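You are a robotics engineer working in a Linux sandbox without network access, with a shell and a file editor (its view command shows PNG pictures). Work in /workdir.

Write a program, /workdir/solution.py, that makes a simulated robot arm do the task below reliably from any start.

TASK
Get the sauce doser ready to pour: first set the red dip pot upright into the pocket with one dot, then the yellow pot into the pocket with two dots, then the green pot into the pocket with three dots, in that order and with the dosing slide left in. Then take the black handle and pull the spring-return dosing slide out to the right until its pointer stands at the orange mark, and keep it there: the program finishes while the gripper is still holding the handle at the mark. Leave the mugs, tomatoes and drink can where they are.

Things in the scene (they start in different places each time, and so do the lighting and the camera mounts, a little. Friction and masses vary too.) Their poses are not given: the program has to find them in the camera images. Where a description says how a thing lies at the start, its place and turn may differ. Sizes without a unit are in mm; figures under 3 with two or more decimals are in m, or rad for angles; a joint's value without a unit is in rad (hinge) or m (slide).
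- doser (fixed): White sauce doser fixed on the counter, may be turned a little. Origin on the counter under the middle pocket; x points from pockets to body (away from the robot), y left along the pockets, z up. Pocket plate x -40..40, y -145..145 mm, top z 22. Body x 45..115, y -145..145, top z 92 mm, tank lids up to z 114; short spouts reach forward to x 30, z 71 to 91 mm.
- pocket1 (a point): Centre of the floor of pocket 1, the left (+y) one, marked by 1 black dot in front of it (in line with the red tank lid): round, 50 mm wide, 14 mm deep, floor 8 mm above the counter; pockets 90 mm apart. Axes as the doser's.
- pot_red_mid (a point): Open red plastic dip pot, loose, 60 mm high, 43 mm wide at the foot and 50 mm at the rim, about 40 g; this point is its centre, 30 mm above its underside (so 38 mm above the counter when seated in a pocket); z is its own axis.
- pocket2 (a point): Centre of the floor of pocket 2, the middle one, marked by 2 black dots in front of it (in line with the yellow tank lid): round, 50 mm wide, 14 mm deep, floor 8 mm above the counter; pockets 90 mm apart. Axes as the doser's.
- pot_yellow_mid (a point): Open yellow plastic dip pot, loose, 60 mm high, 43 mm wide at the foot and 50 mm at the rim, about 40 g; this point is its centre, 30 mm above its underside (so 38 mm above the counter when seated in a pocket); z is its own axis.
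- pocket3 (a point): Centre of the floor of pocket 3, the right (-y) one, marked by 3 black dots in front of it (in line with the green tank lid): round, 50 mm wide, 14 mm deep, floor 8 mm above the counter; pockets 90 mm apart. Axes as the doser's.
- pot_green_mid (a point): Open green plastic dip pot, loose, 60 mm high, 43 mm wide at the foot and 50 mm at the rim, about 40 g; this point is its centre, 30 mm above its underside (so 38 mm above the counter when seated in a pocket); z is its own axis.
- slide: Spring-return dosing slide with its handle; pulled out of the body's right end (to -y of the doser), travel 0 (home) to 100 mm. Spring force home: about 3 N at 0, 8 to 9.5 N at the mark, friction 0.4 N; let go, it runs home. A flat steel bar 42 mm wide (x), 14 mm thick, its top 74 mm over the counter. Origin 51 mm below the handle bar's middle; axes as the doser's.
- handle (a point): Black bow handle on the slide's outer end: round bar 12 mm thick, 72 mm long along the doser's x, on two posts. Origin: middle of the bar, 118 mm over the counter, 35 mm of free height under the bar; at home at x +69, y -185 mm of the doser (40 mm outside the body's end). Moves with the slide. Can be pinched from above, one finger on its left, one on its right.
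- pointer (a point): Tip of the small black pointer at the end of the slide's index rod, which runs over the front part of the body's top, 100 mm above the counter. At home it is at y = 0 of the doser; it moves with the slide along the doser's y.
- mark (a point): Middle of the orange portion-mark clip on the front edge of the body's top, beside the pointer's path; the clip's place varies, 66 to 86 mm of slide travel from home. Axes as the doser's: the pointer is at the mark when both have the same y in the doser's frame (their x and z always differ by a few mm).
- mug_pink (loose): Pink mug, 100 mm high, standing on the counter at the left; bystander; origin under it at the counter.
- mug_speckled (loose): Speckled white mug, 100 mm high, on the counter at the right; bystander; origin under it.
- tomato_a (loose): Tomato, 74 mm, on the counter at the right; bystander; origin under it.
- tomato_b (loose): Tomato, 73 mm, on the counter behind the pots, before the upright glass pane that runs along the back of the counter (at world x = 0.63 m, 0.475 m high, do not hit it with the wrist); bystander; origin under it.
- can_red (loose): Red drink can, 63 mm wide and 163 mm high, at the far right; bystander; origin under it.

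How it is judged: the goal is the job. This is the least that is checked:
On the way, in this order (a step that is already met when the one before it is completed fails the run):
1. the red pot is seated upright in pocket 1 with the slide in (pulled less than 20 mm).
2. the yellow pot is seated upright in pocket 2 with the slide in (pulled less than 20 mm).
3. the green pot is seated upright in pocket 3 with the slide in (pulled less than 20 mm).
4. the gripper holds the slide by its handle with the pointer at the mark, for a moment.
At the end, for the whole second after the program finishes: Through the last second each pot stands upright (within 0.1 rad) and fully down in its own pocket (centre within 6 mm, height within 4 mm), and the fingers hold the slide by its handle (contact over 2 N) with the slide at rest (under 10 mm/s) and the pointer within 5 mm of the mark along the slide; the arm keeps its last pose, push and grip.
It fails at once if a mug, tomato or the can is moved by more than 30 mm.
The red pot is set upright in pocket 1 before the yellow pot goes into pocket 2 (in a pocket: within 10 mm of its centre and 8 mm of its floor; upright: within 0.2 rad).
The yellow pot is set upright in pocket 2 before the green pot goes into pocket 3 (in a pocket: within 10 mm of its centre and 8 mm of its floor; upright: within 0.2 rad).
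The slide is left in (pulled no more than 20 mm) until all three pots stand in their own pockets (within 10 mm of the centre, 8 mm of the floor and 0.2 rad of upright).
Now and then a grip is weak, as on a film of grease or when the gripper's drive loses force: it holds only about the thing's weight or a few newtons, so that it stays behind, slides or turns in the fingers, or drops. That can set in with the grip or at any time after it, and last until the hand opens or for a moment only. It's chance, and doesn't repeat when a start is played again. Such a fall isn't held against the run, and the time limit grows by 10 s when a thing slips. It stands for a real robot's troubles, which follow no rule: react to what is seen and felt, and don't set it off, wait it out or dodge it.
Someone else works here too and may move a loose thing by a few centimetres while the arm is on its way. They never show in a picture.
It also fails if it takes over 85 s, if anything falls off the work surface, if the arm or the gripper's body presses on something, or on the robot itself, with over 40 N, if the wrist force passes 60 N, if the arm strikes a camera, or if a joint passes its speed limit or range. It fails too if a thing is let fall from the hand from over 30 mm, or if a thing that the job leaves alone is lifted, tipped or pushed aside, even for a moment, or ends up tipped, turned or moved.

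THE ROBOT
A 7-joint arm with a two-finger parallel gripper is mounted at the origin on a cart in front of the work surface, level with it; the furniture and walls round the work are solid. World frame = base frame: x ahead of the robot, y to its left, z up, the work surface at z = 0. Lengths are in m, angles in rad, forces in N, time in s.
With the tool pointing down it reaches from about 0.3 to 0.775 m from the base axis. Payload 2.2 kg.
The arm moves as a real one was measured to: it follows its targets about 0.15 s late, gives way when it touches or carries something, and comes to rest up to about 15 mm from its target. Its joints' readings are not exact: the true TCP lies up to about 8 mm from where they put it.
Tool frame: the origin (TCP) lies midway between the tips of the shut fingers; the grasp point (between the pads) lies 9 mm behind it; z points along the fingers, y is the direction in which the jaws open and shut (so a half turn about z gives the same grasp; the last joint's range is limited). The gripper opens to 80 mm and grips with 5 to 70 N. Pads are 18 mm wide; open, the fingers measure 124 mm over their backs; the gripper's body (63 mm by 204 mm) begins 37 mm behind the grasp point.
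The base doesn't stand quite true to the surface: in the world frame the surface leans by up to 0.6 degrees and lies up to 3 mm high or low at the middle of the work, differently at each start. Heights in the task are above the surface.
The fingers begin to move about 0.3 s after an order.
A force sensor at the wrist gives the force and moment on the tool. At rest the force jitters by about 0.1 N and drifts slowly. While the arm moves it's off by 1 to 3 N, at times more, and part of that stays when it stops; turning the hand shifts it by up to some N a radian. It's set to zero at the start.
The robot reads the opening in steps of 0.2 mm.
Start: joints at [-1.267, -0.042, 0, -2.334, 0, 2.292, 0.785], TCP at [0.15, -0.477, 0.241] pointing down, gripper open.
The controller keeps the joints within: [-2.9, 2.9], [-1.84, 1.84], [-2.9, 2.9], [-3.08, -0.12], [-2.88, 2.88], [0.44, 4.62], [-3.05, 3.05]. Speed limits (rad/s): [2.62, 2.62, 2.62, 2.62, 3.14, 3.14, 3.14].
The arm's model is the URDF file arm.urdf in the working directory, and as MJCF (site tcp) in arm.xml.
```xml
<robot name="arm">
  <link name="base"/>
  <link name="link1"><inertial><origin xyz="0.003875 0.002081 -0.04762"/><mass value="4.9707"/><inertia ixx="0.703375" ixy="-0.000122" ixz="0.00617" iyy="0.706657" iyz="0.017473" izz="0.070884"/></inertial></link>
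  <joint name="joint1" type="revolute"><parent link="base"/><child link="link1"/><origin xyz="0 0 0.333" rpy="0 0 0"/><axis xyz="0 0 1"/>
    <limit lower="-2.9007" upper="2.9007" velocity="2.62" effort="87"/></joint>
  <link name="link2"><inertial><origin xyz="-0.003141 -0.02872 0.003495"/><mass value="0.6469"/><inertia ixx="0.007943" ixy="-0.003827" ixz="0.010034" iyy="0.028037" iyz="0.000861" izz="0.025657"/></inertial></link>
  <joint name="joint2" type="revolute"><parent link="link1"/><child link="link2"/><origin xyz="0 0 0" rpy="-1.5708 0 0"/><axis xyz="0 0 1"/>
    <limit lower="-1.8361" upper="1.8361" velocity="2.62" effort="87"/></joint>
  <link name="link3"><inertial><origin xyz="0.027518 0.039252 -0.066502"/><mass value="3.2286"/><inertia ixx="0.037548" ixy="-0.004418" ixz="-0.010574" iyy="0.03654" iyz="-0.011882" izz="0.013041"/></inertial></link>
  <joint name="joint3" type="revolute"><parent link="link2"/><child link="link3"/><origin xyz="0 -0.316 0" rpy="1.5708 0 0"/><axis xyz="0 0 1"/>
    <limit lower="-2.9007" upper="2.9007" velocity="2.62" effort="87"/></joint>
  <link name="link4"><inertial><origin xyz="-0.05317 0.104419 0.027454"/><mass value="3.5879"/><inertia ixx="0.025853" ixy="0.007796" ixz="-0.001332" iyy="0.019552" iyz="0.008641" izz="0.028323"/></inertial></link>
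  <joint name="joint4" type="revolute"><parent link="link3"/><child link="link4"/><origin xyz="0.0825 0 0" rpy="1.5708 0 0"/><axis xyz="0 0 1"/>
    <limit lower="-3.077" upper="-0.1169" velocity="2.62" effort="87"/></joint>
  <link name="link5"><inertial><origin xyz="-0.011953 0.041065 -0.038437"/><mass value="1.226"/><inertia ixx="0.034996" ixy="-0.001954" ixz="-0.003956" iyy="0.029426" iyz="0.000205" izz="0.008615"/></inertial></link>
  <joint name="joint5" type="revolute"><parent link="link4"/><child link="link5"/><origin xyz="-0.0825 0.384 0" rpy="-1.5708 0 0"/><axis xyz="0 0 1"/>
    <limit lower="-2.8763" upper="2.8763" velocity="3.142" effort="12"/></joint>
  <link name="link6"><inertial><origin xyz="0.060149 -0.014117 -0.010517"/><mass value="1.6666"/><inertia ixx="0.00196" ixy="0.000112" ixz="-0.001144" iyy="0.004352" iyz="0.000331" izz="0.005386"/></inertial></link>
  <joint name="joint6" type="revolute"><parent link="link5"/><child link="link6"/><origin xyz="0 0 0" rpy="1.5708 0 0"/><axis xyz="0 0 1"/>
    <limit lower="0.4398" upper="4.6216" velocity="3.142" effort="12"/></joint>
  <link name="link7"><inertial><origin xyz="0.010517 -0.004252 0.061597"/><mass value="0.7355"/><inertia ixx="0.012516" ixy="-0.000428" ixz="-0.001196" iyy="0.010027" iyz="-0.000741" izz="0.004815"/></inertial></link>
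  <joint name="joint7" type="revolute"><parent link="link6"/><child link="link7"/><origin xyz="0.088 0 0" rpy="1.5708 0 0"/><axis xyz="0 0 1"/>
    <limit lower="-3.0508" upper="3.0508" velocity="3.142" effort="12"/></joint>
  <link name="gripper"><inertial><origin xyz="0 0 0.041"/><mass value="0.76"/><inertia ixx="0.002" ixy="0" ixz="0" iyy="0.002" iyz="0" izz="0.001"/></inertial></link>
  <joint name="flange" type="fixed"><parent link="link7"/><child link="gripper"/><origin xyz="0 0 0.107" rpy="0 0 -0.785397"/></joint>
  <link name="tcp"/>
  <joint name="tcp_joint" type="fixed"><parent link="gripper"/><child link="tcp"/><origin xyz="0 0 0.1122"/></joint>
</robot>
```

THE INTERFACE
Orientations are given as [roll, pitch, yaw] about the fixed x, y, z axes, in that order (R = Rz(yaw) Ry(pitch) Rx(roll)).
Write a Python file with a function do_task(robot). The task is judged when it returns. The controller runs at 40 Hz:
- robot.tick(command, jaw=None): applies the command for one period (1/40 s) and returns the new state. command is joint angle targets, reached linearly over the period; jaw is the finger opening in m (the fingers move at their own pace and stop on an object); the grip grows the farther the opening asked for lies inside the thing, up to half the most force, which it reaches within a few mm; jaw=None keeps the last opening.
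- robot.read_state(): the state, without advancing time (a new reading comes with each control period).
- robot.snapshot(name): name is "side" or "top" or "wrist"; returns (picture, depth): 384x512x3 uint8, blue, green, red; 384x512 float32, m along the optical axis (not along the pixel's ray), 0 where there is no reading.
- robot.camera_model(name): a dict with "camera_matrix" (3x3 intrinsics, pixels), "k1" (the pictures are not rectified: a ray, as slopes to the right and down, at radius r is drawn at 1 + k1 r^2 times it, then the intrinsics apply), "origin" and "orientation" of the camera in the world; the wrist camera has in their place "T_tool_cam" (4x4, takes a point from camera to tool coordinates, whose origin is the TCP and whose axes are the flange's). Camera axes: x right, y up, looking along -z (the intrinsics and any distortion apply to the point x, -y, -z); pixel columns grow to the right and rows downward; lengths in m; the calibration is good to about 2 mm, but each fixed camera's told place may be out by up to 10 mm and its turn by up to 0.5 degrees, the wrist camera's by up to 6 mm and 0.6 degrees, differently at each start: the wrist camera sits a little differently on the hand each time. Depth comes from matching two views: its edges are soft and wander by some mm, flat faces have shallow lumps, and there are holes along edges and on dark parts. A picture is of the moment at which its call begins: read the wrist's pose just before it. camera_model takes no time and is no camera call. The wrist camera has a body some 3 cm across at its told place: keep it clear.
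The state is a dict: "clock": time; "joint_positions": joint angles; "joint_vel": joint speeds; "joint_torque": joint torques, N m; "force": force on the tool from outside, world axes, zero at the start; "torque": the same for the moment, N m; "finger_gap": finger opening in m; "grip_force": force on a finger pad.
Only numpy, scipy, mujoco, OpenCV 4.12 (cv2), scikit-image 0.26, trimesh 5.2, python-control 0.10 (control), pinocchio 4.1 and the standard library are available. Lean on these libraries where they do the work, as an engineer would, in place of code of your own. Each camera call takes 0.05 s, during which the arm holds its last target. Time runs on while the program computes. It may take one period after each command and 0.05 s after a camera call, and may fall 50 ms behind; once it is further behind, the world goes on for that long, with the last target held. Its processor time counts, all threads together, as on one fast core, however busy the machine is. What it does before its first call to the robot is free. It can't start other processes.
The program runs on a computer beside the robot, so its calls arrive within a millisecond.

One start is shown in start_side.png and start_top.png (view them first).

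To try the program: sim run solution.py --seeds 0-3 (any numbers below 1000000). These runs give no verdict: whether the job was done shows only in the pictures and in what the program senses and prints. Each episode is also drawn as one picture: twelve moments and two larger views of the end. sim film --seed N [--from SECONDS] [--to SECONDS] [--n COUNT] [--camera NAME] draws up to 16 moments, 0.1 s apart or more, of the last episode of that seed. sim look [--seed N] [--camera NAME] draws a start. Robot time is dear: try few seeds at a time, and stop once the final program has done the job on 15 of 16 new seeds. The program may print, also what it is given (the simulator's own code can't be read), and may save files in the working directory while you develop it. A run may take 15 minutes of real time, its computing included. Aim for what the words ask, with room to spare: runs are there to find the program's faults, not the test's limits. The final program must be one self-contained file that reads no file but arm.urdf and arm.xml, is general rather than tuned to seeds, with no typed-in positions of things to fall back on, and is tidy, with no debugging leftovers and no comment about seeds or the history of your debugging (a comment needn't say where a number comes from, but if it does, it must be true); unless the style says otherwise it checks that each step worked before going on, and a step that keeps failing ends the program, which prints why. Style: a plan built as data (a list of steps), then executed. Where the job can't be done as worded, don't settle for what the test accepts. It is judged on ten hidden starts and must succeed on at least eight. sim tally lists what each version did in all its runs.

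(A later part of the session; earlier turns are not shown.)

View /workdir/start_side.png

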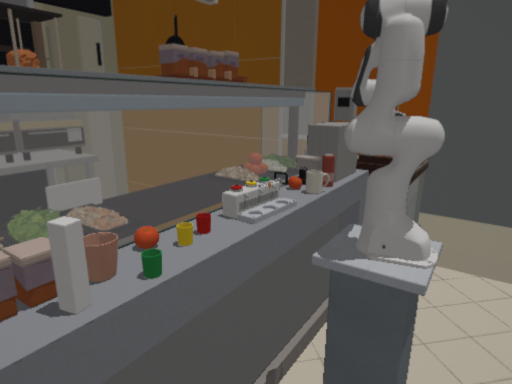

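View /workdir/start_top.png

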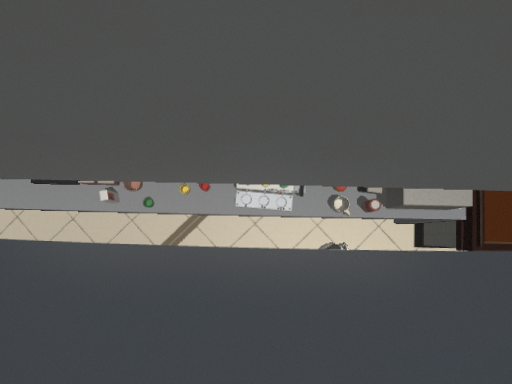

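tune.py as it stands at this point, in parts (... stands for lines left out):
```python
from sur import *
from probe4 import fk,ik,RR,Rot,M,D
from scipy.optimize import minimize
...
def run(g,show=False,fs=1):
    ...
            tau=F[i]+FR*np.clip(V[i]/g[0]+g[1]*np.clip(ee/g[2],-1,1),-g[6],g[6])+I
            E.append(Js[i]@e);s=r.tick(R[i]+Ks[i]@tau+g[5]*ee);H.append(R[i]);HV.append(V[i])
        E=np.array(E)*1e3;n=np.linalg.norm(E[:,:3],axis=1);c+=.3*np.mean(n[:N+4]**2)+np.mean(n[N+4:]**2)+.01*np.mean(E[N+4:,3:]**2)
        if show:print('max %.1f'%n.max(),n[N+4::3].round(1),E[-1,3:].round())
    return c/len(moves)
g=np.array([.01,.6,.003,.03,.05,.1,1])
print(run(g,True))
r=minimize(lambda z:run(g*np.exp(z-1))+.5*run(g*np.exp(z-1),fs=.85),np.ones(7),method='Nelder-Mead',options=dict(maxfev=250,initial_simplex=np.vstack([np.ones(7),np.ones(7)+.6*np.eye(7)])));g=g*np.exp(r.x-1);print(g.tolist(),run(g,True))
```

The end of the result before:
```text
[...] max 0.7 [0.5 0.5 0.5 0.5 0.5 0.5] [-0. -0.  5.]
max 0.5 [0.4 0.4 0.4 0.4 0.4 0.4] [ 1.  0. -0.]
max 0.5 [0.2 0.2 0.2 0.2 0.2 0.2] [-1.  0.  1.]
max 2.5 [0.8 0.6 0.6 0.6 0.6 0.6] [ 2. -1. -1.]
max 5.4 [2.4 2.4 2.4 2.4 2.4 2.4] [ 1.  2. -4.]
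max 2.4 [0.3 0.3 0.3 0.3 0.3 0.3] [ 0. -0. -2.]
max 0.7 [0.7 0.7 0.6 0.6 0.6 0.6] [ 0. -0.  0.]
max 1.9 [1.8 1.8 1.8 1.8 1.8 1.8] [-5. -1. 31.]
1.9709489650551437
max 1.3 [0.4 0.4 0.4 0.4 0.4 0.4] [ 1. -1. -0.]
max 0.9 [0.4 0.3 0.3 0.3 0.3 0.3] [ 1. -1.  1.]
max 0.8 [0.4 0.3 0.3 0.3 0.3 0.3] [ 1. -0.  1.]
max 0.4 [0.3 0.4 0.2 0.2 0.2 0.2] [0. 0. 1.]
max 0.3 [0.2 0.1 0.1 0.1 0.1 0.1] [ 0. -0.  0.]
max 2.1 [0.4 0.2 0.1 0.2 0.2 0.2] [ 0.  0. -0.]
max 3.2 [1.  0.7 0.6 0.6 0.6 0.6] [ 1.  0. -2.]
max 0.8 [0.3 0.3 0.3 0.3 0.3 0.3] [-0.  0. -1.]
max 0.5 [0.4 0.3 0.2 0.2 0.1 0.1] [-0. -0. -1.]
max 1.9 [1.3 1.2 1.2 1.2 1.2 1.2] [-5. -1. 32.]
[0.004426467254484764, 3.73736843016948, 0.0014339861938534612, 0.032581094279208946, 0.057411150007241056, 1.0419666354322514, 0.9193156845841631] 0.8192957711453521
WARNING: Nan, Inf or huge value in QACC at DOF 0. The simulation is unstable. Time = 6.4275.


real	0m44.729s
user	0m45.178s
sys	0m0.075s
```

```bash
cd /workdir; cat > solution.py <<'E'
"""Seat three dip pots in the sauce doser, then pull its dosing slide to the mark and hold it.

Everything is located with the wrist camera. The job is the list PLAN at the end of the file.

A hand pose is [x, y, z, yaw, tilt] of the TCP, with the jaws always level. At yaw 0 the jaws
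open along the world's y and the camera is on the robot's side of the hand, clear of the pane;
a positive tilt leans the hand back towards the camera's side.
"""
from collections import deque, namedtuple
from itertools import product

import cv2
import mujoco
import numpy as np
from scipy.ndimage import map_coordinates
from scipy.optimize import least_squares, minimize
from scipy.spatial.transform import Rotation

cv2.setNumThreads(1)

DT = 1 / 40
UP = np.array([0.0, 0.0, 1.0])

# Work space and hand
PANE_X = 0.63
COUNTER_FRONT_X = 0.37
PAD_BACK = 0.009                # grasp point behind the TCP
OPEN = 0.08
TILT = 0.2                      # keeps the wrist off the pane and the hand off the spouts
POCKET_TILTS = (0.1, 0.55)      # tilts at which the hand can seat a pot
MAX_TILT = 0.95
MARGIN = 0.016                  # room wanted around the hand
SWEEP = (-0.42, -0.14, 0.14, 0.42)  # where along the counter the camera stops to look

# Pots
POT_HEIGHT, POT_FOOT_R, POT_RIM_R = 0.060, 0.0215, 0.025
POT_GRIP_UP = 0.013             # grasp point above the pot's centre
POT_SQUEEZE = 0.038
HUES = {"red": (-8, 3), "orange": (8, 19), "yellow": (20, 34), "green": (55, 85)}

# Doser, in its own frame
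POCKET_Y = {1: 0.09, 2: 0.0, 3: -0.09}
POCKET_FLOOR, PLATE_TOP = 0.008, 0.022
PLATE_SPOTS = np.array(         # the black dots, then the four screws
    [(-0.033, y + 0.014 * (i - (n - 1) / 2), PLATE_TOP) for n, y in POCKET_Y.items() for i in range(n)]
    + [(x, y, PLATE_TOP) for x in (-0.03, 0.03) for y in (-0.135, 0.135)])
YELLOW_LID = np.array([0.082, 0.0, 0.108])
MARK_Z, MARK_TRAVEL = 0.095, (0.066, 0.086)
HANDLE = np.array([0.069, -0.185, 0.118])
HANDLE_BAR = 0.012
SPRING_PRELOAD, SPRING_RATE = 3.0, 76.0
DOSER_BLOCKS = [                # x range, y range, top
    ((-0.04, 0.045), (-0.145, 0.145), PLATE_TOP),
    ((0.045, 0.115), (-0.145, 0.145), 0.103),
    ((0.033, 0.105), (-0.2, -0.178), 0.124),
    ((0.045, 0.09), (-0.18, -0.145), 0.103),
    *[((0.03, 0.045), (y - 0.006, y + 0.006), 0.091) for y in POCKET_Y.values()],
    *[((0.06, 0.11), (y - 0.025, y + 0.025), 0.114) for y in POCKET_Y.values()],
]

Pot = namedtuple("Pot", "centre axis")


class StepFailed(Exception):
    """A step did not work this time; the text says why."""


# ---------------------------------------------------------------------------- geometry

def frame(position, rotation):
    T = np.eye(4)
    T[:3, :3], T[:3, 3] = rotation, position
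    return T


def apply(T, points):
    return np.asarray(points) @ T[:3, :3].T + T[:3, 3]


def unit(v):
    return v / np.linalg.norm(v)


def wrap(angle):
    return (angle + np.pi) % (2 * np.pi) - np.pi


def hand_rotation(yaw, tilt):
    cy, sy, ct, st = np.cos(yaw), np.sin(yaw), np.cos(tilt), np.sin(tilt)
    return np.array([[-cy * ct, -sy, cy * st], [-sy * ct, cy, sy * st], [-st, 0, -ct]])


def hand_frame(pose):
    return frame(pose[:3], hand_rotation(*pose[3:]))


def pose_putting(tool_point, target, yaw, tilt):
    """The hand pose that brings a point of the tool frame to a point of the world."""
    return np.r_[target - hand_rotation(yaw, tilt) @ tool_point, yaw, tilt]


def pinch_pose(target, yaw, tilt):
    return pose_putting(np.array([0, 0, -PAD_BACK]), target, yaw, tilt)


def shifted(pose, offset):
    return pose + np.r_[offset, 0, 0]


def at_height(pose, z):
    return shifted(pose, (z - pose[2]) * UP)


def yaw_of(T):
    return np.arctan2(T[1, 0], T[0, 0])


def carried(T, pot):
    """The same pot in another frame."""
    return Pot(apply(T, pot.centre), T[:3, :3] @ pot.axis)


def foot(pot):
    return pot.centre - pot.axis * POT_HEIGHT / 2


def upright_tilt(held):
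    """The tilt of the hand at which a pot given in the tool frame stands upright."""
    return np.arctan2(-held.axis[0], -held.axis[2])


RING = np.exp(2j * np.pi * np.arange(40) / 40)


def pot_rings(pot, levels=(0.0, 1.0)):
    """Points on the pot's outer wall, at fractions of its height."""
    a = unit(np.cross(pot.axis, [0.48, 0.6, 0.64] if abs(pot.axis @ [0.48, 0.6, 0.64]) < 0.95 else UP))
    ring = np.outer(RING.real, a) + np.outer(RING.imag, np.cross(pot.axis, a))
    return np.vstack([foot(pot) + pot.axis * POT_HEIGHT * h + ring * (POT_FOOT_R + (POT_RIM_R - POT_FOOT_R) * h)
                      for h in levels])


def lattice(*spans, step):
    """Points filling a box, given as (low, high) on each axis."""
    axes = [np.linspace(lo, hi, int(np.ceil((hi - lo) / step)) + 1) for lo, hi in spans]
    return np.stack(np.meshgrid(*axes, indexing="ij"), -1).reshape(-1, len(spans))


# ---------------------------------------------------------------------------- arm

class Kinematics:
    def __init__(self):
        self.model = mujoco.MjModel.from_xml_path("arm.xml")
        self.data = mujoco.MjData(self.model)

    def tcp(self, q):
        self.data.qpos[:] = q
        mujoco.mj_kinematics(self.model, self.data)
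        mujoco.mj_comPos(self.model, self.data)
        return frame(self.data.site_xpos[0], self.data.site_xmat[0].reshape(3, 3))

    def jacobian(self, point):
        """At a world point on the hand, for the joint angles last given to tcp()."""
        J = np.zeros((6, 7))
        mujoco.mj_jac(self.model, self.data, J[:3], J[3:], point, self.data.body("gripper").id)
        return J

    def inertia_times(self, acceleration):
        torque = np.zeros(7)
        mujoco.mj_crb(self.model, self.data)
        mujoco.mj_mulM(self.model, self.data, torque, acceleration)
        return torque

    def solve(self, pose, q, iterations=2):
        """Newton steps from q. The elbow swings aside only as the last joint nears its lower limit."""
        rotation = hand_rotation(*pose[3:])
        for _ in range(iterations):
            T = self.tcp(q)
            near_limit = (-2.76 - q[6]) / 0.04
            swing = 0.16 * np.logaddexp(0, near_limit)
            swing_row = [0, 0, 1, 0, 0, 0, 2 * (1 + np.tanh(near_limit / 2))]
            error = np.r_[pose[:3] - T[:3, 3], cv2.Rodrigues(rotation @ T[:3, :3].T)[0].ravel(), swing - q[2]]
            step = np.linalg.solve(np.vstack([self.jacobian(T[:3, 3]), swing_row]), error)
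            q = q + step / max(1, np.abs(step).max() / 0.4)
        return q

    def reaches(self, pose):
        heading = np.arctan2(pose[1], pose[0])
        q = self.solve(pose, np.array([heading, 0.2, 0, -2.2, 0, 2.4, heading - 0.75 * np.pi - pose[3]]), 12)
        low, high = self.model.jnt_range.T
        return (np.allclose(self.tcp(q), hand_frame(pose), atol=1e-3) and abs(q[2]) < 0.8
                and np.all(q > low + 0.08) and np.all(q < high - 0.08))


class Arm:
    """Straight-line motion. The arm acts as a spring and damper with dry friction in its joints,
    so each target is led by the stretch of that spring which yields the torque the motion needs."""

    JOINT_K, JOINT_D = np.diag([40.0, 30, 50, 25, 35, 25, 10]), np.diag([4.0, 6, 5, 5, 3, 2, 1])
    FLANGE_K, FLANGE_D = np.diag([750.0] * 3 + [15] * 3), np.diag([37.0] * 3 + [2] * 3)
    FRICTION = np.array([0.85, 1.05, 0.73, 0.87, 0.82, 0.9, 0.48])
    DEAD_TICKS = 3
    BLEND = 0.2

    def __init__(self, robot, kinematics):
        self.robot, self.kin = robot, kinematics
        self.state = robot.read_state()
        T = self.tcp()
        yaw = yaw_of(T) % (2 * np.pi) - 3 * np.pi
        self.pose = np.r_[T[:3, 3], yaw, 0.0]
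        self.q = self.command = self.kin.solve(self.pose, self.state["joint_positions"], 5)
        self.speed = np.zeros(7)
        self.sent = deque([(self.q, self.speed)] * (self.DEAD_TICKS + 1), self.DEAD_TICKS + 1)
        self.trim = np.array([0, -1.5, 0, 1.2, 0, 0, 0])    # steady torque, adapted on the way
        self.load = None                                    # pose -> force the hand must exert
        self.jaw = OPEN

    @property
    def gap(self):
        return self.state["finger_gap"]

    @property
    def force(self):
        return self.state["force"]

    def tcp(self):
        return self.kin.tcp(self.state["joint_positions"])

    def tick(self, pose):
        q = self.kin.solve(pose, self.q)
        speed = (q - self.q) / DT
        T = self.kin.tcp(q)
        J = self.kin.jacobian(self.kin.data.body("gripper").xpos)
        stiffness = self.JOINT_K + J.T @ self.FLANGE_K @ J
        due_q, due_speed = self.sent[0]
        error = due_q - self.state["joint_positions"]
        lead = error + 0.055 * (due_speed - self.state["joint_vel"])
        self.trim = np.clip(self.trim + 0.03 * np.clip(stiffness @ error, -0.5, 0.5), -3.5, 3.5)
        torque = (self.kin.inertia_times(np.clip((speed - self.speed) / DT, -6, 6))
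                  + (self.JOINT_D + J.T @ self.FLANGE_D @ J) @ speed + self.trim
                  + self.FRICTION * np.clip(speed / 0.006 + 1.5 * np.clip(lead / 0.002, -1, 1), -0.92, 0.92))
        if self.load:
            torque += self.kin.jacobian(T[:3, 3])[:3].T @ self.load(pose)
        low, high = self.kin.model.jnt_range.T
        command = q + np.linalg.solve(stiffness, torque) + 0.5 * np.clip(lead, -0.03, 0.03)
        self.command = np.clip(command, low + 0.02, high - 0.02)
        self.pose, self.q, self.speed = pose, q, speed
        self.sent.append((q, speed))
        self.state = self.robot.tick(self.command, self.jaw)

    def wait(self, seconds):
        for _ in range(round(seconds / DT)):
            self.tick(self.pose)

    def coast(self, seconds):
        """Keep the last command unchanged, as it will be once the program has ended."""
        for _ in range(round(seconds / DT)):
            self.state = self.robot.tick(self.command, self.jaw)

    def yield_to_contact(self):
        """Take the place the hand is really at as its target."""
        self.pose = np.r_[self.tcp()[:3, 3], self.pose[3:]]
        self.q, self.speed = self.kin.solve(self.pose, self.q, 4), np.zeros(7)
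        self.sent.extend([(self.q, self.speed)] * self.sent.maxlen)

    def move(self, *poses, speed=0.55, touch=15.0, alarm=None, rest=0.2):
        """Pass through the poses with blended minimum-jerk legs, at the given top speed.

        Returns "done", or "touched" if the wrist force changed by `touch` (the hand stops dead),
        or "alarm" if alarm() came true (the hand brakes along its path).
        """
        origin, start_force = self.pose, self.force
        legs = np.diff([origin, *poses], axis=0)
        length, turn = np.linalg.norm(legs[:, :3], axis=1), np.linalg.norm(legs[:, 3:], axis=1)
        durations = np.max([1.875 * length / speed, np.sqrt(5.8 * length / 1.8), 1.875 * turn / 2.0,
                            np.sqrt(5.8 * turn / 7.0), np.full(len(legs), 0.25)], axis=0)
        starts = np.r_[0, np.cumsum(durations - self.BLEND)[:-1]]
        t, rate, outcome = 0.0, 1.0, "done"
        while t < starts[-1] + durations[-1] + rest and rate > 0:
            t += rate * DT
            s = np.clip((t - starts) / durations, 0, 1)
            self.tick(origin + (s ** 3 * (10 - 15 * s + 6 * s * s)) @ legs)
            if np.linalg.norm(self.force - start_force) > touch:
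                self.yield_to_contact()
                self.wait(0.2)
                return "touched"
            if outcome == "alarm" or (alarm and alarm()):
                outcome, rate = "alarm", rate - DT / 0.3
        if outcome == "alarm":
            self.wait(0.2)
        return outcome

    def go(self, *poses, **options):
        """A move that is meant to meet nothing."""
        outcome = self.move(*poses, **options)
        if outcome == "touched":
            self.move(shifted(self.pose, [-0.005, 0, 0.02]), touch=30.0)
            raise StepFailed("the hand met something on its way")
        return outcome

    def set_jaw(self, opening):
        """Open or close, and wait until the fingers have arrived or stopped on something."""
        self.jaw = opening
        gaps = []
        for _ in range(round(1.6 / DT)):
            self.tick(self.pose)
            gaps.append(self.gap)
            stalled = len(gaps) > 18 and np.ptp(gaps[-5:]) < 0.0003
            if abs(self.gap - opening) < 0.0015 or stalled:
                break


# ---------------------------------------------------------------------------- vision

class Camera:
    """The wrist camera: its lens, and its mount on the hand."""

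    def __init__(self, model):
        self.K, self.k1 = np.array(model["camera_matrix"]), model["k1"]
        self.mount = np.array(model["T_tool_cam"])
        self.rays = self.unproject(lattice((0, 383), (0, 511), step=1)[:, ::-1]).reshape(384, 512, 3)

    def unproject(self, pixels):
        slopes = cv2.undistortPoints(np.ascontiguousarray(pixels, float)[:, None], self.K,
                                     np.array([self.k1, 0, 0, 0]))[:, 0]
        return np.c_[slopes[:, 0], -slopes[:, 1], -np.ones(len(slopes))]

    def project(self, T_cam, points):
        """Pixels and depths of points, for a camera at T_cam."""
        local = (points - T_cam[:3, 3]) @ T_cam[:3, :3]
        depth = np.maximum(-local[..., 2], 1e-3)
        slopes = local[..., :2] * [1, -1] / depth[..., None]
        slopes = slopes * (1 + self.k1 * np.minimum((slopes ** 2).sum(-1, keepdims=True), 4))
        return slopes * np.diag(self.K)[:2] + self.K[:2, 2], depth

    def calibrate(self, views):
        """Shift and roll the mount until the edges of the black pads lie where the pictures show them."""
        edges = np.array([      # from, to, step towards the light side; mm from the middle of a pad's tip
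            [(8.8, 9.1, 0), (8.8, 8.8, -14.4), (0, 0.35, 0)],
            [(8.8, 7.75, -14.4), (0, 7.75, -14.4), (0, 0.35, 0)],
            [(8.8, 2, 0), (8.8, 8, 0), (0, 0, 0.7)],
            [(8.8, 7.75, -14.4), (8.8, 8.8, -14.4), (0, 0, -0.7)]]) / 1000
        along = np.linspace(0.1, 0.9, 8)[:, None]
        pad = np.array([np.vstack([a + (b - a) * along + side * step for a, b, step in edges]) for side in (-1, 1)])
        pad = pad + [0, views[0].gap / 2, 0]
        probes = np.concatenate([pad, pad * [1, -1, 1]], axis=1)
        grey = np.mean([np.log(v.picture.mean(2) + 10) for v in views], axis=0)

        def rolled(degrees):
            return self.mount @ frame([0, 0, 0], cv2.Rodrigues(np.radians(degrees) * UP)[0])

        def contrast(image, shifts_mm, roll=0.0):
            pixels = self.project(rolled(roll), probes - np.reshape(shifts_mm, (-1, 1, 1, 3)) / 1000)[0]
            values = map_coordinates(image, [pixels[..., 1], pixels[..., 0]], order=1, mode="nearest")
            return (values[:, 1] - values[:, 0]).mean(1)

        shifts = lattice((-8, 8), (-8, 8), (-8, 8), step=1.3)
        best = np.r_[shifts[contrast(cv2.GaussianBlur(grey, (0, 0), 3), shifts).argmax()], 0]
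        sharp = cv2.GaussianBlur(grey, (0, 0), 1.5)
        fit = minimize(lambda x: -contrast(sharp, x[:3], x[3])[0], best, method="Nelder-Mead",
                       options=dict(initial_simplex=best + np.vstack([np.zeros(4), 0.7 * np.eye(4)]), xatol=0.03))
        if -fit.fun < 0.1 or np.abs(fit.x[:3]).max() > 10:
            raise StepFailed("the finger pads cannot be made out in the picture")
        self.mount = rolled(fit.x[3])
        self.mount[:3, 3] += fit.x[:3] / 1000
        return fit.x


class View:
    """One wrist picture, with the pose it was taken from."""

    def __init__(self, camera, tcp, gap, picture, depth):
        self.camera, self.tcp, self.gap, self.picture, self.depth = camera, tcp, gap, picture, depth
        self.T = tcp @ camera.mount
        self.hsv = cv2.cvtColor(picture, cv2.COLOR_BGR2HSV)
        self.fingers = np.zeros(depth.shape, np.uint8)
        for side in (-1, 1):
            corners = [(x, side * (gap / 2 + y), z) for x in (-0.011, 0.011)
                       for y, z in ((-0.001, 0.001), (0.015, 0.001), (-0.001, -0.04), (0.03, -0.04))]
            pixels = camera.project(camera.mount, np.array(corners))[0]
            cv2.fillConvexPoly(self.fingers, cv2.convexHull(pixels.round().astype(np.int32)), 1)

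    def project(self, points):
        return self.camera.project(self.T, points)[0]

    def points(self, mask):
        """World points of the masked pixels that have a depth."""
        mask = (mask > 0) & (self.depth > 0)
        return apply(self.T, self.camera.rays[mask] * self.depth[mask][:, None])

    def colour(self, name):
        low, high = HUES[name]
        mask = cv2.inRange(self.hsv, (max(low, 0), 105, 35), (high, 255, 255))
        if low < 0:
            mask |= cv2.inRange(self.hsv, (180 + low, 105, 35), (180, 255, 255))
        mask = cv2.morphologyEx(mask, cv2.MORPH_OPEN, np.ones((3, 3)))
        return cv2.morphologyEx(mask, cv2.MORPH_CLOSE, np.ones((3, 3)))

    def blobs(self, name, min_area):
        """(mask, world points) of each patch of a colour, the largest first."""
        _, labels, stats, _ = cv2.connectedComponentsWithStats(self.colour(name))
        for i in np.argsort(-stats[1:, cv2.CC_STAT_AREA]) + 1:
            if stats[i, cv2.CC_STAT_AREA] >= min_area:
                mask = (labels == i).astype(np.uint8)
                points = self.points(cv2.erode(mask, np.ones((5, 5))))
                if len(points) >= 20:
                    yield mask, points


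def thin(points, count):
    return points[np.linspace(0, len(points) - 1, min(count, len(points))).astype(int)]


def fit_pot(view, mask, points, guess):
    """Fit the pot's shape to a patch's outline and depths. Returns (misfit, pot); under 1 is a good fit."""
    outline = max(cv2.findContours(mask, cv2.RETR_EXTERNAL, cv2.CHAIN_APPROX_NONE)[0], key=len)[:, 0]
    free = ((cv2.dilate(view.fingers, np.ones((5, 5)))[outline[:, 1], outline[:, 0]] == 0)
            & np.all((outline > 1) & (outline < [510, 382]), axis=1))
    if free.sum() < 40:
        return np.inf, guess
    outline, points = thin(outline[free], 100), thin(points, 150)
    across = np.linalg.svd(guess.axis[None])[2][1:]

    def pot_of(x):
        return Pot(guess.centre + x[:3] / 1000, unit(guess.axis + x[3:] @ across / 30))

    def residuals(x):
        pot = pot_of(x)
        rings = view.project(pot_rings(pot))
        hull = rings[cv2.convexHull(rings.astype(np.float32), returnPoints=False)[:, 0]]
        normals = (np.roll(hull, -1, axis=0) - hull) @ [[0, -1], [1, 0]]
        normals /= np.linalg.norm(normals, axis=1, keepdims=True) + 1e-9
        outside = (outline @ normals.T - (hull * normals).sum(1)).max(1) + 0.5
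        height = (points - foot(pot)) @ pot.axis
        radius = np.linalg.norm(points - foot(pot) - np.outer(height, pot.axis), axis=1)
        level = np.clip(height, 0, POT_HEIGHT)
        wall = POT_FOOT_R + (POT_RIM_R - POT_FOOT_R) * level / POT_HEIGHT - 0.0007
        off_wall = np.hypot(radius - wall, height - level)
        off_floor = np.hypot(height - 0.002, np.maximum(radius - POT_FOOT_R, 0))
        return np.r_[outside / 0.8, np.minimum(off_wall, off_floor) / 0.003]

    rough = least_squares(residuals, np.zeros(5), loss="soft_l1", f_scale=2, max_nfev=10, ftol=1e-2)
    fit = least_squares(residuals, rough.x, loss="cauchy", max_nfev=12, ftol=1e-3)
    return 2 * fit.cost / len(fit.fun) / 0.7, pot_of(fit.x)


def find_pot(view, colour):
    """The pot of a colour, standing or lying on the counter or the doser's plate, or None."""
    for mask, points in view.blobs(colour, 500):
        middle = np.median(points, axis=0)
        size = np.percentile(np.linalg.norm(points - middle, axis=1), 90)
        if middle[0] > PANE_X - 0.01 or not -0.01 < middle[2] < 0.09 or size > 0.055:
            continue
        centre = middle + 0.008 * unit(middle - view.T[:3, 3])
        fits = [fit_pot(view, mask, points, Pot(centre, UP))]
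        if fits[0][0] > 0.7 or fits[0][1].axis[2] < 0.97:
            axes = [np.array([np.cos(a), np.sin(a), 0]) for a in np.arange(6) * np.pi / 3] + [-UP]
            fits += [fit_pot(view, mask, points, Pot(centre, axis)) for axis in axes]
        misfit, pot = min(fits, key=lambda fit: fit[0])
        if misfit < 2.0:
            return pot
    return None


def find_held_pot(view, colour, expected):
    """The pot between the fingers, in the tool frame, or None."""
    pads = apply(view.tcp, [0, 0, -PAD_BACK])
    for mask, points in view.blobs(colour, 2500):
        if np.linalg.norm(np.median(points, axis=0) - pads) > 0.06:
            continue
        fits = []
        for turn in (0, 0.5, -0.5, 1.1, -1.1):
            turned = frame([0, 0, 0], Rotation.from_euler("y", turn).as_matrix())
            fits.append(fit_pot(view, mask, points, carried(view.tcp @ turned, expected)))
            if fits[-1][0] < 0.7:
                break
        misfit, pot = min(fits, key=lambda fit: fit[0])
        if misfit < 2.0:
            return carried(np.linalg.inv(view.tcp), pot)
    return None


def find_doser(view):
    """A rough frame for the doser from its yellow and green tank lids, or None."""
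    lids = [[np.median(points, axis=0) for mask, points in view.blobs(colour, 400)
             if not mask[:, [0, -1]].any() and abs(np.median(points[:, 2]) - YELLOW_LID[2]) < 0.02]
            for colour in ("yellow", "green")]
    for yellow, green in product(*lids):
        left = yellow - green
        if abs(np.linalg.norm(left) - 0.09) < 0.012:
            rotation = Rotation.from_euler("z", np.arctan2(-left[0], left[1])).as_matrix()
            return frame(yellow - rotation @ YELLOW_LID, rotation)
    return None


def refine_doser(view, doser):
    """The doser's frame as this view sees it, from the dots and screws on its plate."""
    cell, spans = 0.0007, ((-0.056, 0.049), (-0.168, 0.168))
    xs, ys = (np.arange(lo, hi, cell) for lo, hi in spans)
    plate = np.stack(np.broadcast_arrays(xs[:, None], ys, PLATE_TOP), -1)
    pixels = view.project(apply(doser, plate)).astype(np.float32)
    flat = cv2.remap(view.picture.max(2), pixels, None, cv2.INTER_LINEAR)
    surround = cv2.morphologyEx(flat, cv2.MORPH_CLOSE, cv2.getStructuringElement(cv2.MORPH_ELLIPSE, (17, 17)))
    _, _, stats, centres = cv2.connectedComponentsWithStats((flat < 0.68 * surround).astype(np.uint8))
    width, height, area = stats[:, 2] * cell, stats[:, 3] * cell, stats[:, 4] * cell ** 2
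    round_ones = (np.abs(np.c_[width, height] - 0.0083).max(1) < 0.0018) & (area > 0.66 * width * height)
    spots = centres[round_ones][:, ::-1] * cell + [xs[0], ys[0]]

    seen, model = spots @ [1, 1j], PLATE_SPOTS[:, :2] @ [1, 1j]
    best_score, pairs = 0, []
    for i, j in np.argwhere(np.abs(seen[:, None] - model) < 0.016):
        for turn in np.linspace(-0.06, 0.06, 7):
            misses = np.abs(seen[:, None] - seen[i] - (model - model[j]) * np.exp(1j * turn))
            score = np.clip(1 - (misses.min(0) / 0.005) ** 2, 0, 1).sum() - 20 * abs(seen[i] - model[j])
            if score > best_score:
                best_score, pairs = score, np.argwhere(misses < 0.0045)
    if len(pairs) < 3:
        raise StepFailed("the dots on the doser's plate cannot be made out")
    targets = view.project(apply(doser, np.c_[spots[pairs[:, 0]], np.full(len(pairs), PLATE_TOP)]))

    def doser_of(x):
        return frame(x[:3], Rotation.from_euler("xyz", x[3:]).as_matrix())

    def residuals(x):
        misses = view.project(apply(doser_of(x), PLATE_SPOTS[pairs[:, 1]])) - targets
        return np.r_[misses.ravel() / 0.4, (x - prior) / [0.02, 0.02, 0.01, 0.015, 0.015, 0.03]]

    prior = np.r_[doser[:3, 3], 0, 0, yaw_of(doser)]
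    return doser_of(least_squares(residuals, prior, loss="soft_l1", x_scale="jac", max_nfev=25, ftol=1e-4).x)


def find_mark(view, doser):
    """Slide travel from home to the orange clip."""
    T = np.linalg.inv(doser) @ view.T
    rays = view.camera.rays[view.colour("orange") > 0] @ T[:3, :3].T
    hits = T[:3, 3] + rays * ((MARK_Z - T[2, 3]) / rays[:, 2:])
    clip = hits[(np.abs(hits[:, 0] - 0.045) < 0.02) & (np.abs(hits[:, 1] + np.mean(MARK_TRAVEL)) < 0.022)]
    if len(clip) < 60:
        raise StepFailed("the orange mark cannot be made out")
    return -np.mean(np.percentile(clip[:, 1], [10, 90]))


# ---------------------------------------------------------------------------- obstacles

def hand_points(gap, camera):
    """Points on the fingers, the gripper's body, the camera and the wrist, in the tool frame."""
    finger = np.vstack([lattice((-0.01, 0.01), (gap / 2, gap / 2 + back), (z, z), step=0.007)
                        for z, back in ((0, 0.014), (-0.012, 0.017), (-0.024, 0.022), (-0.036, 0.024))])
    body = np.vstack([lattice((-0.032, 0.032), (-0.102, 0.102), (-0.046, -0.046), step=0.011),
                      *[lattice((x, x), (-0.102, 0.102), (-0.11, -0.062), step=0.017) for x in (-0.032, 0.032)]])
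    eye = camera.mount[:3, 3] + lattice(*[(-0.016, 0.016)] * 3, step=0.016)
    wrist = np.vstack([np.c_[0.048 * RING[::2].real, 0.048 * RING[::2].imag, np.full(20, z)]
                       for z in (-0.12, -0.16, -0.22, -0.28, -0.36)])
    return np.vstack([finger, finger * [1, -1, 1], body, eye, wrist])


class HeightMap:
    """The counter seen from above, with its obstacles grown by each of several margins."""

    CELL, CORNER, SHAPE = 0.004, np.array([0.2, -0.8]), (125, 400)

    def __init__(self, points):
        top = np.full(self.SHAPE, -1.0, np.float32)
        np.maximum.at(top, self.cells(points), points[:, 2].astype(np.float32))
        top[round((PANE_X - self.CORNER[0]) / self.CELL):] = 1.0
        self.grown = np.array([
            cv2.dilate(top, cv2.getStructuringElement(cv2.MORPH_ELLIPSE, (2 * n + 1, 2 * n + 1))) + n * self.CELL
            for n in range(round(MARGIN / self.CELL) + 1)])

    def cells(self, points):
        return tuple(np.clip((points[:, :2] - self.CORNER) / self.CELL, 0, np.array(self.SHAPE) - 1).astype(int).T)

    def room(self, points):
        """Clearance, up to MARGIN, of points that come straight down to their places; negative in collision."""
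        clear = (points[:, 2] > self.grown[(slice(None), *self.cells(points))]).all(1)
        return self.CELL * (clear.sum() - 1)

    def rise_needed(self, points):
        """How far the points must rise to have the full margin; the pane, which cannot be passed, is left out."""
        tops = self.grown[-1][self.cells(points)]
        return np.max(np.where(tops < 1, tops, -1) - points[:, 2])


class Scene:
    """What is known of the counter: the doser, the pots, and a point cloud of everything else."""

    def __init__(self):
        self.doser, self.pots, self.cloud = None, {}, np.zeros((0, 3))

    def absorb(self, view):
        """Forget the points that this view sees through, and add what it shows."""
        pixels, depth = view.camera.project(view.T, self.cloud)
        u, v = np.clip(pixels.round().astype(int), 0, [511, 383]).T
        in_picture = np.abs(pixels - np.c_[u, v]).max(1, initial=0) < 1
        gone = in_picture & (cv2.erode(view.depth, np.ones((5, 5)))[v, u] > depth + 0.02)
        depth = cv2.medianBlur(view.depth, 3)
        hidden = view.fingers | view.colour("red") | view.colour("yellow") | view.colour("green")
        usable = ((cv2.morphologyEx(depth, cv2.MORPH_GRADIENT, np.ones((3, 3))) < 0.016)
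                  & ((cv2.dilate(hidden, np.ones((13, 13))) == 0)))
        usable[1::2] = usable[:, 1::2] = False
        points = view.points(usable)
        points = points[(points[:, 2] > 0.018) & (points[:, 0] > COUNTER_FRONT_X) & (points[:, 0] < PANE_X - 0.015)
                        & (np.linalg.norm(points - view.tcp[:3, 3], axis=1) > 0.02)]
        self.cloud = np.vstack([self.cloud[~gone], points])

    def height_map(self, without=None, with_handle=True):
        """Obstacles, leaving out one pot, or the slide."""
        local = apply(np.linalg.inv(self.doser), self.cloud)
        on_doser = (local[:, 0] > -0.052) & (local[:, 0] < 0.13) & (local[:, 1] > -0.215) & (local[:, 1] < 0.157)
        parts = [self.cloud[~on_doser]]
        for xs, ys, top in DOSER_BLOCKS:
            if with_handle or ys[0] >= -0.145:
                parts.append(apply(self.doser, lattice(xs, ys, (top, top), step=0.003)))
        parts += [pot_rings(pot, np.linspace(0, 1, 9)) for colour, pot in self.pots.items() if colour != without]
        return HeightMap(np.vstack(parts))

    def is_seated(self, colour, pocket):
        pot = carried(np.linalg.inv(self.doser), self.pots[colour])
        return (np.hypot(pot.centre[0], pot.centre[1] - POCKET_Y[pocket]) < 0.0055 and pot.axis[2] > np.cos(0.1)
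                and abs(foot(pot)[2] - POCKET_FLOOR) < 0.005)


# ---------------------------------------------------------------------------- the job

class Job:
    def __init__(self, robot):
        self.kin = Kinematics()
        self.camera = Camera(robot.camera_model("wrist"))
        self.robot, self.arm, self.scene = robot, Arm(robot, self.kin), Scene()
        self.held = None            # the pot in the hand, in the tool frame
        self.mark_travel = None

    def say(self, text):
        print(f"[{self.arm.state['clock']:5.1f} s] {text}")

    def look(self):
        self.arm.state = self.robot.read_state()
        return View(self.camera, self.arm.tcp(), self.arm.gap, *self.robot.snapshot("wrist"))

    def look_at_doser(self):
        view = self.look()
        self.scene.doser = refine_doser(view, self.scene.doser)
        return view

    def over_doser(self, point, tilt=TILT):
        return np.r_[apply(self.scene.doser, point), yaw_of(self.scene.doser), tilt]

    # ---- getting about

    def outline(self, gap):
        """The hand and what it holds, as points of the tool frame."""
        points = hand_points(gap, self.camera)
        return np.vstack([points, pot_rings(self.held, (0, 0.5, 1))[::2]]) if self.held else points

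    def travel(self, goal, without=None, **options):
        """Up as far as needed, across, and down to the goal; across by a corner if that stays much lower."""
        start, heights = self.arm.pose, self.scene.height_map(without)
        outline = self.outline(self.arm.gap if self.held else max(self.arm.gap, self.arm.jaw))
        corner = np.r_[min(start[0], goal[0]), (start if start[0] > goal[0] else goal)[1:3], (start[3:] + goal[3:]) / 2]
        routes = []
        for route, detour in (([start, goal], 0), ([start, corner, goal], 0.02)):
            route = [at_height(pose, 0) for pose in route]
            swept = np.vstack([apply(hand_frame(pose), outline) for a, b in zip(route, route[1:]) for pose in
                               np.linspace(a, b, 2 + int(np.abs((b - a) * [1, 1, 1, 0.15, 0.15]).max() / 0.015))])
            z = max(heights.rise_needed(swept), 0.02 - swept[:, 2].min(), min(start[2], goal[2]))
            routes.append((z + detour + (swept[:, 0].max() > PANE_X - 0.004), z, route))
        _, z, route = min(routes, key=lambda entry: entry[0])
        poses = [at_height(start, max(z, start[2])), *[at_height(pose, z) for pose in route[1:-1]],
                 at_height(goal, max(z, goal[2])), goal]
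        return self.arm.go(*[b for a, b in zip([start, *poses], poses) if b is goal or np.abs(b - a).max() > 1e-3],
                           **options)

    def best_pose(self, candidates, heights):
        """Of (cost, pose, gap, ...) entries, the reachable one with the most room, then the least cost."""
        outlines = {gap: self.outline(gap) for gap in {entry[2] for entry in candidates}}
        ranked = []
        for entry in sorted(candidates, key=lambda entry: entry[0]):
            room = heights.room(apply(hand_frame(entry[1]), outlines[entry[2]]))
            if room >= MARGIN - 1e-6 and self.kin.reaches(entry[1]):
                return entry[1:]
            if room > 0:
                ranked.append((entry[0] - 400 * room, entry))
        for _, entry in sorted(ranked, key=lambda item: item[0]):
            if self.kin.reaches(entry[1]):
                return entry[1:]
        raise StepFailed("there is no room for the hand")

    @staticmethod
    def sweep_pose(y):
        x = PANE_X - 0.21
        return np.array([x, y, 0.3, min(0, np.arctan2(y, x) + 0.3), TILT])

    # ---- steps that look

    def calibrate(self):
        views = [self.look()]
        self.arm.go(self.sweep_pose(SWEEP[0]))
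        shift = self.camera.calibrate(views + [self.look()])
        self.say(f"camera mount corrected by {shift[:3].round(1)} mm")

    def survey(self):
        for y in SWEEP:
            if np.abs(self.arm.pose - self.sweep_pose(y)).max() > 1e-3:
                self.arm.go(self.sweep_pose(y), speed=0.7, rest=0.1)
            view = self.look()
            self.scene.absorb(view)
            self.spot_pots(view)
            if self.scene.doser is None and (rough := find_doser(view)) is not None:
                self.scene.doser = refine_doser(view, refine_doser(view, rough))
        if self.scene.doser is None:
            raise StepFailed("the doser is not to be seen")

    def spot_pots(self, view, colours=("red", "yellow", "green")):
        """Note the pots that stand well inside a view; returns their colours."""
        found = []
        for colour in colours:
            pot = find_pot(view, colour)
            if pot and np.all(np.abs(view.project(pot.centre) - [256, 192]) < [235, 175]):
                self.scene.pots[colour] = pot
                found.append(colour)
        return found

    def read_mark(self):
        """With the camera straight above the clip, an error in its height does not shift it sideways."""
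        self.travel(self.over_doser([0, -np.mean(MARK_TRAVEL) - self.camera.mount[1, 3], 0.19]))
        view = self.look_at_doser()
        self.mark_travel = find_mark(view, self.scene.doser)
        self.say(f"the mark is at {1000 * self.mark_travel:.1f} mm of travel")

    def search(self, colour):
        """Look along the counter for a pot that is not where it was thought to be."""
        self.scene.pots.pop(colour, None)
        here = self.arm.pose[1]
        for y in [here] + sorted(SWEEP, key=lambda y: abs(y - here)):
            self.travel(self.sweep_pose(y))
            view = self.look()
            self.scene.absorb(view)
            if colour in self.spot_pots(view):
                return
        raise StepFailed(f"the {colour} pot is not to be seen")

    # ---- pots

    def plan_grasp(self, colour):
        """(pose, opening) to take a pot. A lying one is taken aslant, so that it can be turned upright."""
        pot = self.scene.pots[colour]
        if pot.axis[2] > 0.7:
            point = pot.centre + POT_GRIP_UP * pot.axis
            turns = [(abs(yaw) + 4 * abs(tilt - TILT), yaw, tilt)
                     for yaw in np.arange(-14, 11) * 0.13 for tilt in (TILT, 0.35)]
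        elif pot.axis[2] > -0.7:
            point, rim_way = pot.centre + 0.005 * pot.axis, np.arctan2(pot.axis[1], pot.axis[0])
            turns = [(abs(yaw) + 3 * abs(lean - 0.75), yaw, side * lean)
                     for side in (1, -1) for lean in (0.65, 0.75, 0.9)
                     for yaw in [wrap(rim_way + (side > 0) * np.pi + 1.8) - 1.8]]
        else:
            raise StepFailed(f"the {colour} pot is upside down")
        return self.best_pose([(cost + 60 * (OPEN - gap), pinch_pose(point, yaw, tilt), gap)
                               for cost, yaw, tilt in turns for gap in (OPEN, 0.066)],
                              self.scene.height_map(without=colour))

    def approach(self, colour):
        """Hover over the pot until it is seen where it was expected; returns the grasp pose."""
        if colour not in self.scene.pots:
            self.search(colour)
        for _ in range(4):
            grasp, self.arm.jaw = self.plan_grasp(colour)
            expected = self.scene.pots[colour]
            self.travel(shifted(grasp, 0.085 * UP))
            view = self.look()
            self.scene.absorb(view)
            self.spot_pots(view, [other for other in self.scene.pots if other != colour])
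            pot = find_pot(view, colour)
            if pot is None:
                self.search(colour)
                continue
            self.scene.pots[colour] = pot
            grasp, self.arm.jaw = self.plan_grasp(colour)
            if np.linalg.norm(pot.centre - expected.centre) < 0.05 and np.abs(grasp - self.arm.pose)[3:].max() < 0.5:
                return grasp
        raise StepFailed(f"the {colour} pot does not keep still")

    def pick(self, colour):
        arm = self.arm
        grasp = self.approach(colour)
        for _ in range(3):
            expected = self.scene.pots[colour]
            self.travel(shifted(grasp, 0.042 * UP), without=colour)
            view = self.look()
            pot = find_pot(view, colour)
            if pot is None:
                raise StepFailed(f"lost sight of the {colour} pot")
            self.scene.pots[colour] = pot
            if np.linalg.norm(pot.centre - expected.centre) < 0.006:
                grasp = shifted(grasp, pot.centre - expected.centre)
                break
            self.scene.absorb(view)
            arm.go(shifted(arm.pose, 0.015 * UP), rest=0)
            grasp, arm.jaw = self.plan_grasp(colour)
        else:
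            raise StepFailed(f"the {colour} pot does not keep still")
        if arm.move(grasp, speed=0.13, touch=5.0, rest=0.05) == "touched":
            arm.move(shifted(arm.pose, 0.04 * UP))
            raise StepFailed(f"the fingers met something on the way down to the {colour} pot")
        arm.set_jaw(POT_SQUEEZE)
        self.held = carried(np.linalg.inv(arm.tcp()), pot)
        self.held.centre[1] = 0
        arm.go(shifted(arm.pose, 0.022 * UP), rest=0.1)
        self.check_held(self.look(), colour)

    def grip_alarm(self):
        """A test that comes true once the grip has changed from what it is now."""
        gap, force = self.arm.gap, self.arm.state["grip_force"]
        return lambda: abs(self.arm.gap - gap) > 0.0015 or self.arm.state["grip_force"] < 0.4 * force

    def check_held(self, view, colour):
        """Measure the pot in the hand, or find that it has gone."""
        self.held = find_held_pot(view, colour, self.held) if self.arm.gap > POT_SQUEEZE + 0.002 else None
        if self.held is None:
            self.let_go()
            self.scene.pots.pop(colour, None)
            self.spot_pots(self.look(), [colour])
            raise StepFailed(f"the {colour} pot has slipped from the fingers")

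    def let_go(self):
        self.arm.set_jaw(0.064)
        self.held = None
        self.arm.go(shifted(self.arm.pose, [-0.008, 0, 0.075]), rest=0.15)

    def over_pocket(self, pocket, back, height):
        """The pose that holds the pot upright, its foot at a height and a little in front of the pocket."""
        target = apply(self.scene.doser, [-back, POCKET_Y[pocket], height])
        tilt = np.clip(upright_tilt(self.held), *POCKET_TILTS)
        return pose_putting(foot(self.held), target, yaw_of(self.scene.doser), tilt)

    def fits_pocket(self):
        """Whether the pot, as it is held, can be stood in a pocket without the hand meeting the doser."""
        return (POCKET_TILTS[0] - 0.05 < upright_tilt(self.held) < POCKET_TILTS[1] + 0.05
                and np.linalg.norm(foot(self.held) + [0, 0, PAD_BACK]) > 0.018)

    def carry(self, colour, pocket):
        """Bring the pot to just above the plate. False if it no longer sits well enough in the hand."""
        for _ in range(4):
            if not self.fits_pocket():
                return False
            outcome = self.travel(self.over_pocket(pocket, 0.014, PLATE_TOP + 0.02), without=colour,
                                  speed=0.4, alarm=self.grip_alarm())
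            if outcome == "done":
                return True
            self.say(f"the grip on the {colour} pot has changed")
            self.check_held(self.look(), colour)
        return False

    def insert(self, colour, pocket):
        """Line the pot up, seeing it and the plate in one picture, and lower it until it stands."""
        arm = self.arm
        for _ in range(7):
            view = self.look()
            self.check_held(view, colour)
            self.scene.doser = refine_doser(view, self.scene.doser)
            if not self.fits_pocket():
                return False
            above = self.over_pocket(pocket, 0.0005, PLATE_TOP + 0.007)
            local = carried(np.linalg.inv(self.scene.doser) @ view.tcp, self.held)
            miss = foot(local) - [-0.0005, POCKET_Y[pocket], PLATE_TOP + 0.007]
            if np.hypot(*miss[:2]) > 0.002 or abs(miss[2]) > 0.005 or abs(above[4] - arm.pose[4]) > 0.04:
                arm.move(above, speed=0.1, touch=6.0)
                continue
            outcome = arm.move(self.over_pocket(pocket, 0.0005, POCKET_FLOOR - 0.003), speed=0.05, touch=3.5)
            height = apply(np.linalg.inv(self.scene.doser) @ arm.tcp(), foot(self.held))[2]
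            if outcome == "done" or height < POCKET_FLOOR + 0.004:
                return True
            self.say(f"the {colour} pot caught {1000 * (height - POCKET_FLOOR):.0f} mm above the pocket's floor")
            arm.move(above, speed=0.1)
        return False

    def stand_on_counter(self, colour):
        """Stand the held pot upright on a free spot nearby, to be taken afresh."""
        arm, heights = self.arm, self.scene.height_map(without=colour)
        tilt = np.clip(upright_tilt(self.held), -MAX_TILT, MAX_TILT)
        here, floor = apply(arm.tcp(), foot(self.held)), self.scene.doser[2, 3]
        spots = lattice((COUNTER_FRONT_X + 0.06, PANE_X - 0.08), (here[1] - 0.4, here[1] + 0.4), (floor, floor), step=0.025)
        around = np.c_[0.045 * RING.real, 0.045 * RING.imag, np.full(len(RING), 0.015)]
        spots = sorted((spot for spot in spots if abs(spot[1]) < 0.5 and heights.room(spot + np.vstack([around, 0.4 * around])) > 0),
                       key=lambda spot: np.linalg.norm(spot - here))[:30]
        goal, _ = self.best_pose(
            [(10 * np.linalg.norm(spot - here) + 0.5 * abs(yaw - arm.pose[3]), pose_putting(foot(self.held), spot, yaw, tilt), 0.064)
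             for spot in spots for yaw in np.r_[arm.pose[3], np.arange(-9, 3) * np.pi / 6]], heights)
        self.travel(shifted(goal, 0.025 * UP), without=colour, speed=0.35)
        self.check_held(self.look(), colour)
        arm.move(shifted(goal, -0.012 * UP), speed=0.06, touch=3.0)
        self.scene.pots[colour] = carried(arm.tcp(), self.held)
        self.let_go()

    def seat(self, colour, pocket):
        if self.held is None:
            self.pick(colour)
        if not (self.carry(colour, pocket) and self.insert(colour, pocket)):
            self.stand_on_counter(colour)
            raise StepFailed(f"the {colour} pot had to be set down for a better grip")
        self.scene.pots[colour] = carried(self.arm.tcp(), self.held)
        self.let_go()
        if not self.spot_pots(self.look_at_doser(), [colour]) or not self.scene.is_seated(colour, pocket):
            raise StepFailed(f"the {colour} pot is not seated in pocket {pocket}")

    def check_pots(self, pockets):
        self.travel(self.over_doser([-0.01, 0, 0.2]))
        found = self.spot_pots(self.look_at_doser())
        for colour, pocket in pockets.items():
            if colour not in found or not self.scene.is_seated(colour, pocket):
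                self.seat(colour, pocket)
                raise StepFailed(f"the {colour} pot had left its pocket")

    # ---- slide

    def plan_handle_grasp(self):
        """Where along the bar, and at what tilt, the hand has the most room at the end of the pull."""
        doser = self.scene.doser
        stroke = -self.mark_travel * doser[:3, 1]
        pulled, _ = self.best_pose(
            [(50 * abs(along) + 5 * abs(tilt - 0.1),
              pinch_pose(apply(doser, HANDLE + [along, 0, 0.001]) + stroke, yaw_of(doser), tilt), HANDLE_BAR)
             for along in (0, -0.008, 0.008, -0.016, 0.016) for tilt in (0.1, 0.0, 0.2)],
            self.scene.height_map(with_handle=False))
        return shifted(pulled, -stroke)

    def take_handle(self):
        """Pinch the bar and press it lightly against its stop; returns the TCP's place at zero travel."""
        arm = self.arm
        arm.jaw = 0.044
        self.travel(self.over_doser(HANDLE + [-0.05, 0.015, 0.05], 0.1))
        self.scene.absorb(self.look_at_doser())
        grasp, left = self.plan_handle_grasp(), self.scene.doser[:3, 1]
        arm.go(shifted(grasp, 0.03 * UP), rest=0)
        if arm.move(grasp, speed=0.12, touch=6.0) == "touched":
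            self.let_go()
            raise StepFailed("the fingers met something on the way down to the handle")
        free = arm.force
        arm.set_jaw(0.0)
        if not self.holds_handle():
            self.let_go()
            raise StepFailed("no firm grip on the handle")
        for _ in range(10):
            if (arm.force - free) @ left < -1.0:
                return arm.tcp()[:3, 3], free
            arm.move(shifted(arm.pose, 0.001 * left), rest=0.1)
        self.let_go()
        raise StepFailed("the slide's stop cannot be felt")

    def holds_handle(self):
        return abs(self.arm.gap - HANDLE_BAR) < 0.003 and self.arm.state["grip_force"] > 12

    def pull_slide(self):
        arm = self.arm
        home, free = self.take_handle()
        right = -self.scene.doser[:3, 1]

        def travel(position):
            return (position[:3] - home) @ right

        def spring(pose):
            return right * (SPRING_PRELOAD * np.clip(travel(pose) / 0.002, 0, 1) + SPRING_RATE * max(travel(pose), 0))

        def slide_to(goal, **options):
            return arm.move(shifted(arm.pose, (goal - travel(arm.pose)) * right), speed=0.09, touch=25.0, **options)

        arm.yield_to_contact()
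        arm.load = spring
        for _ in range(5):
            if slide_to(self.mark_travel, alarm=lambda: not self.holds_handle(), rest=0.4) != "done":
                break
            arm.coast(0.6)
            miss, pull = travel(arm.tcp()[:3, 3]) - self.mark_travel, (free - arm.force) @ right
            if not self.holds_handle() or pull < SPRING_PRELOAD:
                break
            if abs(miss) < 0.001:
                self.say(f"holding the slide {1000 * miss:+.1f} mm from the mark against {pull:.1f} N")
                return
            arm.yield_to_contact()
        slide_to(0.0)
        arm.load = None
        self.let_go()
        raise StepFailed("the slide could not be held at the mark")


POCKETS = {"red": 1, "yellow": 2, "green": 3}

# (what the step does, the method that does and checks it, its arguments, tries allowed)
PLAN = [
    ("calibrate the wrist camera", Job.calibrate, (), 2),
    ("survey the counter", Job.survey, (), 2),
    *[(f"seat the {colour} pot in pocket {pocket}", Job.seat, (colour, pocket), 6) for colour, pocket in POCKETS.items()],
    ("check the three pots", Job.check_pots, (POCKETS,), 3),
    ("read the mark", Job.read_mark, (), 2),
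    ("pull the slide to the mark and hold it", Job.pull_slide, (), 4),
]


def do_task(robot):
    job = Job(robot)
    for title, step, arguments, tries in PLAN:
        for _ in range(tries):
            try:
                step(job, *arguments)
            except StepFailed as failure:
                job.say(f"{title}: {failure}")
            else:
                job.say(f"{title}: done")
                break
        else:
            job.say(f"giving up: could not {title} in {tries} tries")
            return
E
cat > wrap.txt <<'E'

import pickle, traceback, time as _t
_do=do_task
class _Rec:
    def __init__(s,r): s.r=r;s.log=[];s.shots=[];s.fits=[]
    def tick(s,c,j=None):
        st=s.r.tick(c,j);s.log.append((c,j,st,_J[0].arm.pose if _J else None));return st
    def read_state(s): return s.r.read_state()
    def camera_model(s,n): return s.r.camera_model(n)
    def snapshot(s,n):
        st=s.r.read_state();o=s.r.snapshot(n);s.shots.append((st,o));return o
_J=[];_init=Job.__init__
def _i(s,r): _init(s,r);_J.append(s)
Job.__init__=_i
_fp=fit_pot
def do_task(robot):
    global fit_pot
    r=_Rec(robot)
    def fit_pot(v,m,p,g):
        o=_fp(v,m,p,g);r.fits.append((len(r.shots)-1,o[0],tuple(o[1])));return o
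    try: _do(r)
    except Exception: print(traceback.format_exc())
    j=_J[0];name='data/r_%d.pkl'%(_t.time()*1000%1e8);print(name)
    pickle.dump(dict(log=r.log,shots=r.shots,fits=r.fits,cm=robot.camera_model('wrist'),mount=j.camera.mount,doser=j.scene.doser,cloud=j.scene.cloud),open(name,'wb'))
E
cat > dev.sh <<'E'
cat solution.py wrap.txt > dev.py; sim run dev.py --seeds $1
E
cat > off.py <<'E'
import pickle,glob,time,numpy as np
from solution import *
np.set_printoptions(suppress=True,precision=4,linewidth=150)
for f in sorted(glob.glob('data/q_*')):
    sh,_=pickle.load(open(f,'rb'));cam=Camera(sh[1][2]);V=lambda s:View(cam,s[4],s[3]['finger_gap'],*s[1])
    t=time.time();print(cam.calibrate([V(sh[1]),V(sh[2])]),time.time()-t);sc=Scene()
    for s in sh[2:8]:
        v=V(s);t=time.time();sc.absorb(v);t1=time.time()
        for c in POCKETS:
            p=find_pot(v,c)
            if p:print('  ',c,p)
        t2=time.time()
        if sc.doser is None: sc.doser=find_doser(v);print(sc.doser[:3,3],yaw_of(sc.doser))
        try: sc.doser=refine_doser(v,sc.doser);print('doser',sc.doser[:3,3],yaw_of(sc.doser),time.time()-t2);print('mark',find_mark(v,sc.doser))
        except StepFailed as e: print(e)
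        print('t',t1-t,t2-t1)
    t=time.time();h=sc.height_map();print(time.time()-t,len(sc.cloud))
    cv2.imwrite('h%s.png'%f[-7:-4],cv2.resize(cv2.applyColorMap(np.clip(h.grown[0][::-1,::-1]*1500,0,255).astype('u1'),2),None,fx=3,fy=3,interpolation=0))
cv2.imwrite('a.png',np.vstack([cv2.imread(f) for f in glob.glob('h[0-9]*.png')]))
k=Kinematics();print([k.reaches(np.array(p)) for p in([.545,-.46,.11,.12,.1],[.55,-.48,.11,.15,.1],[.42,-.42,.3,-.48,.2],[.5,.5,.04,-1.5,.2],[.45,.1,.03,0,.8],[.45,.1,.03,-3.14,-.8])])
E
python3 off.py
```

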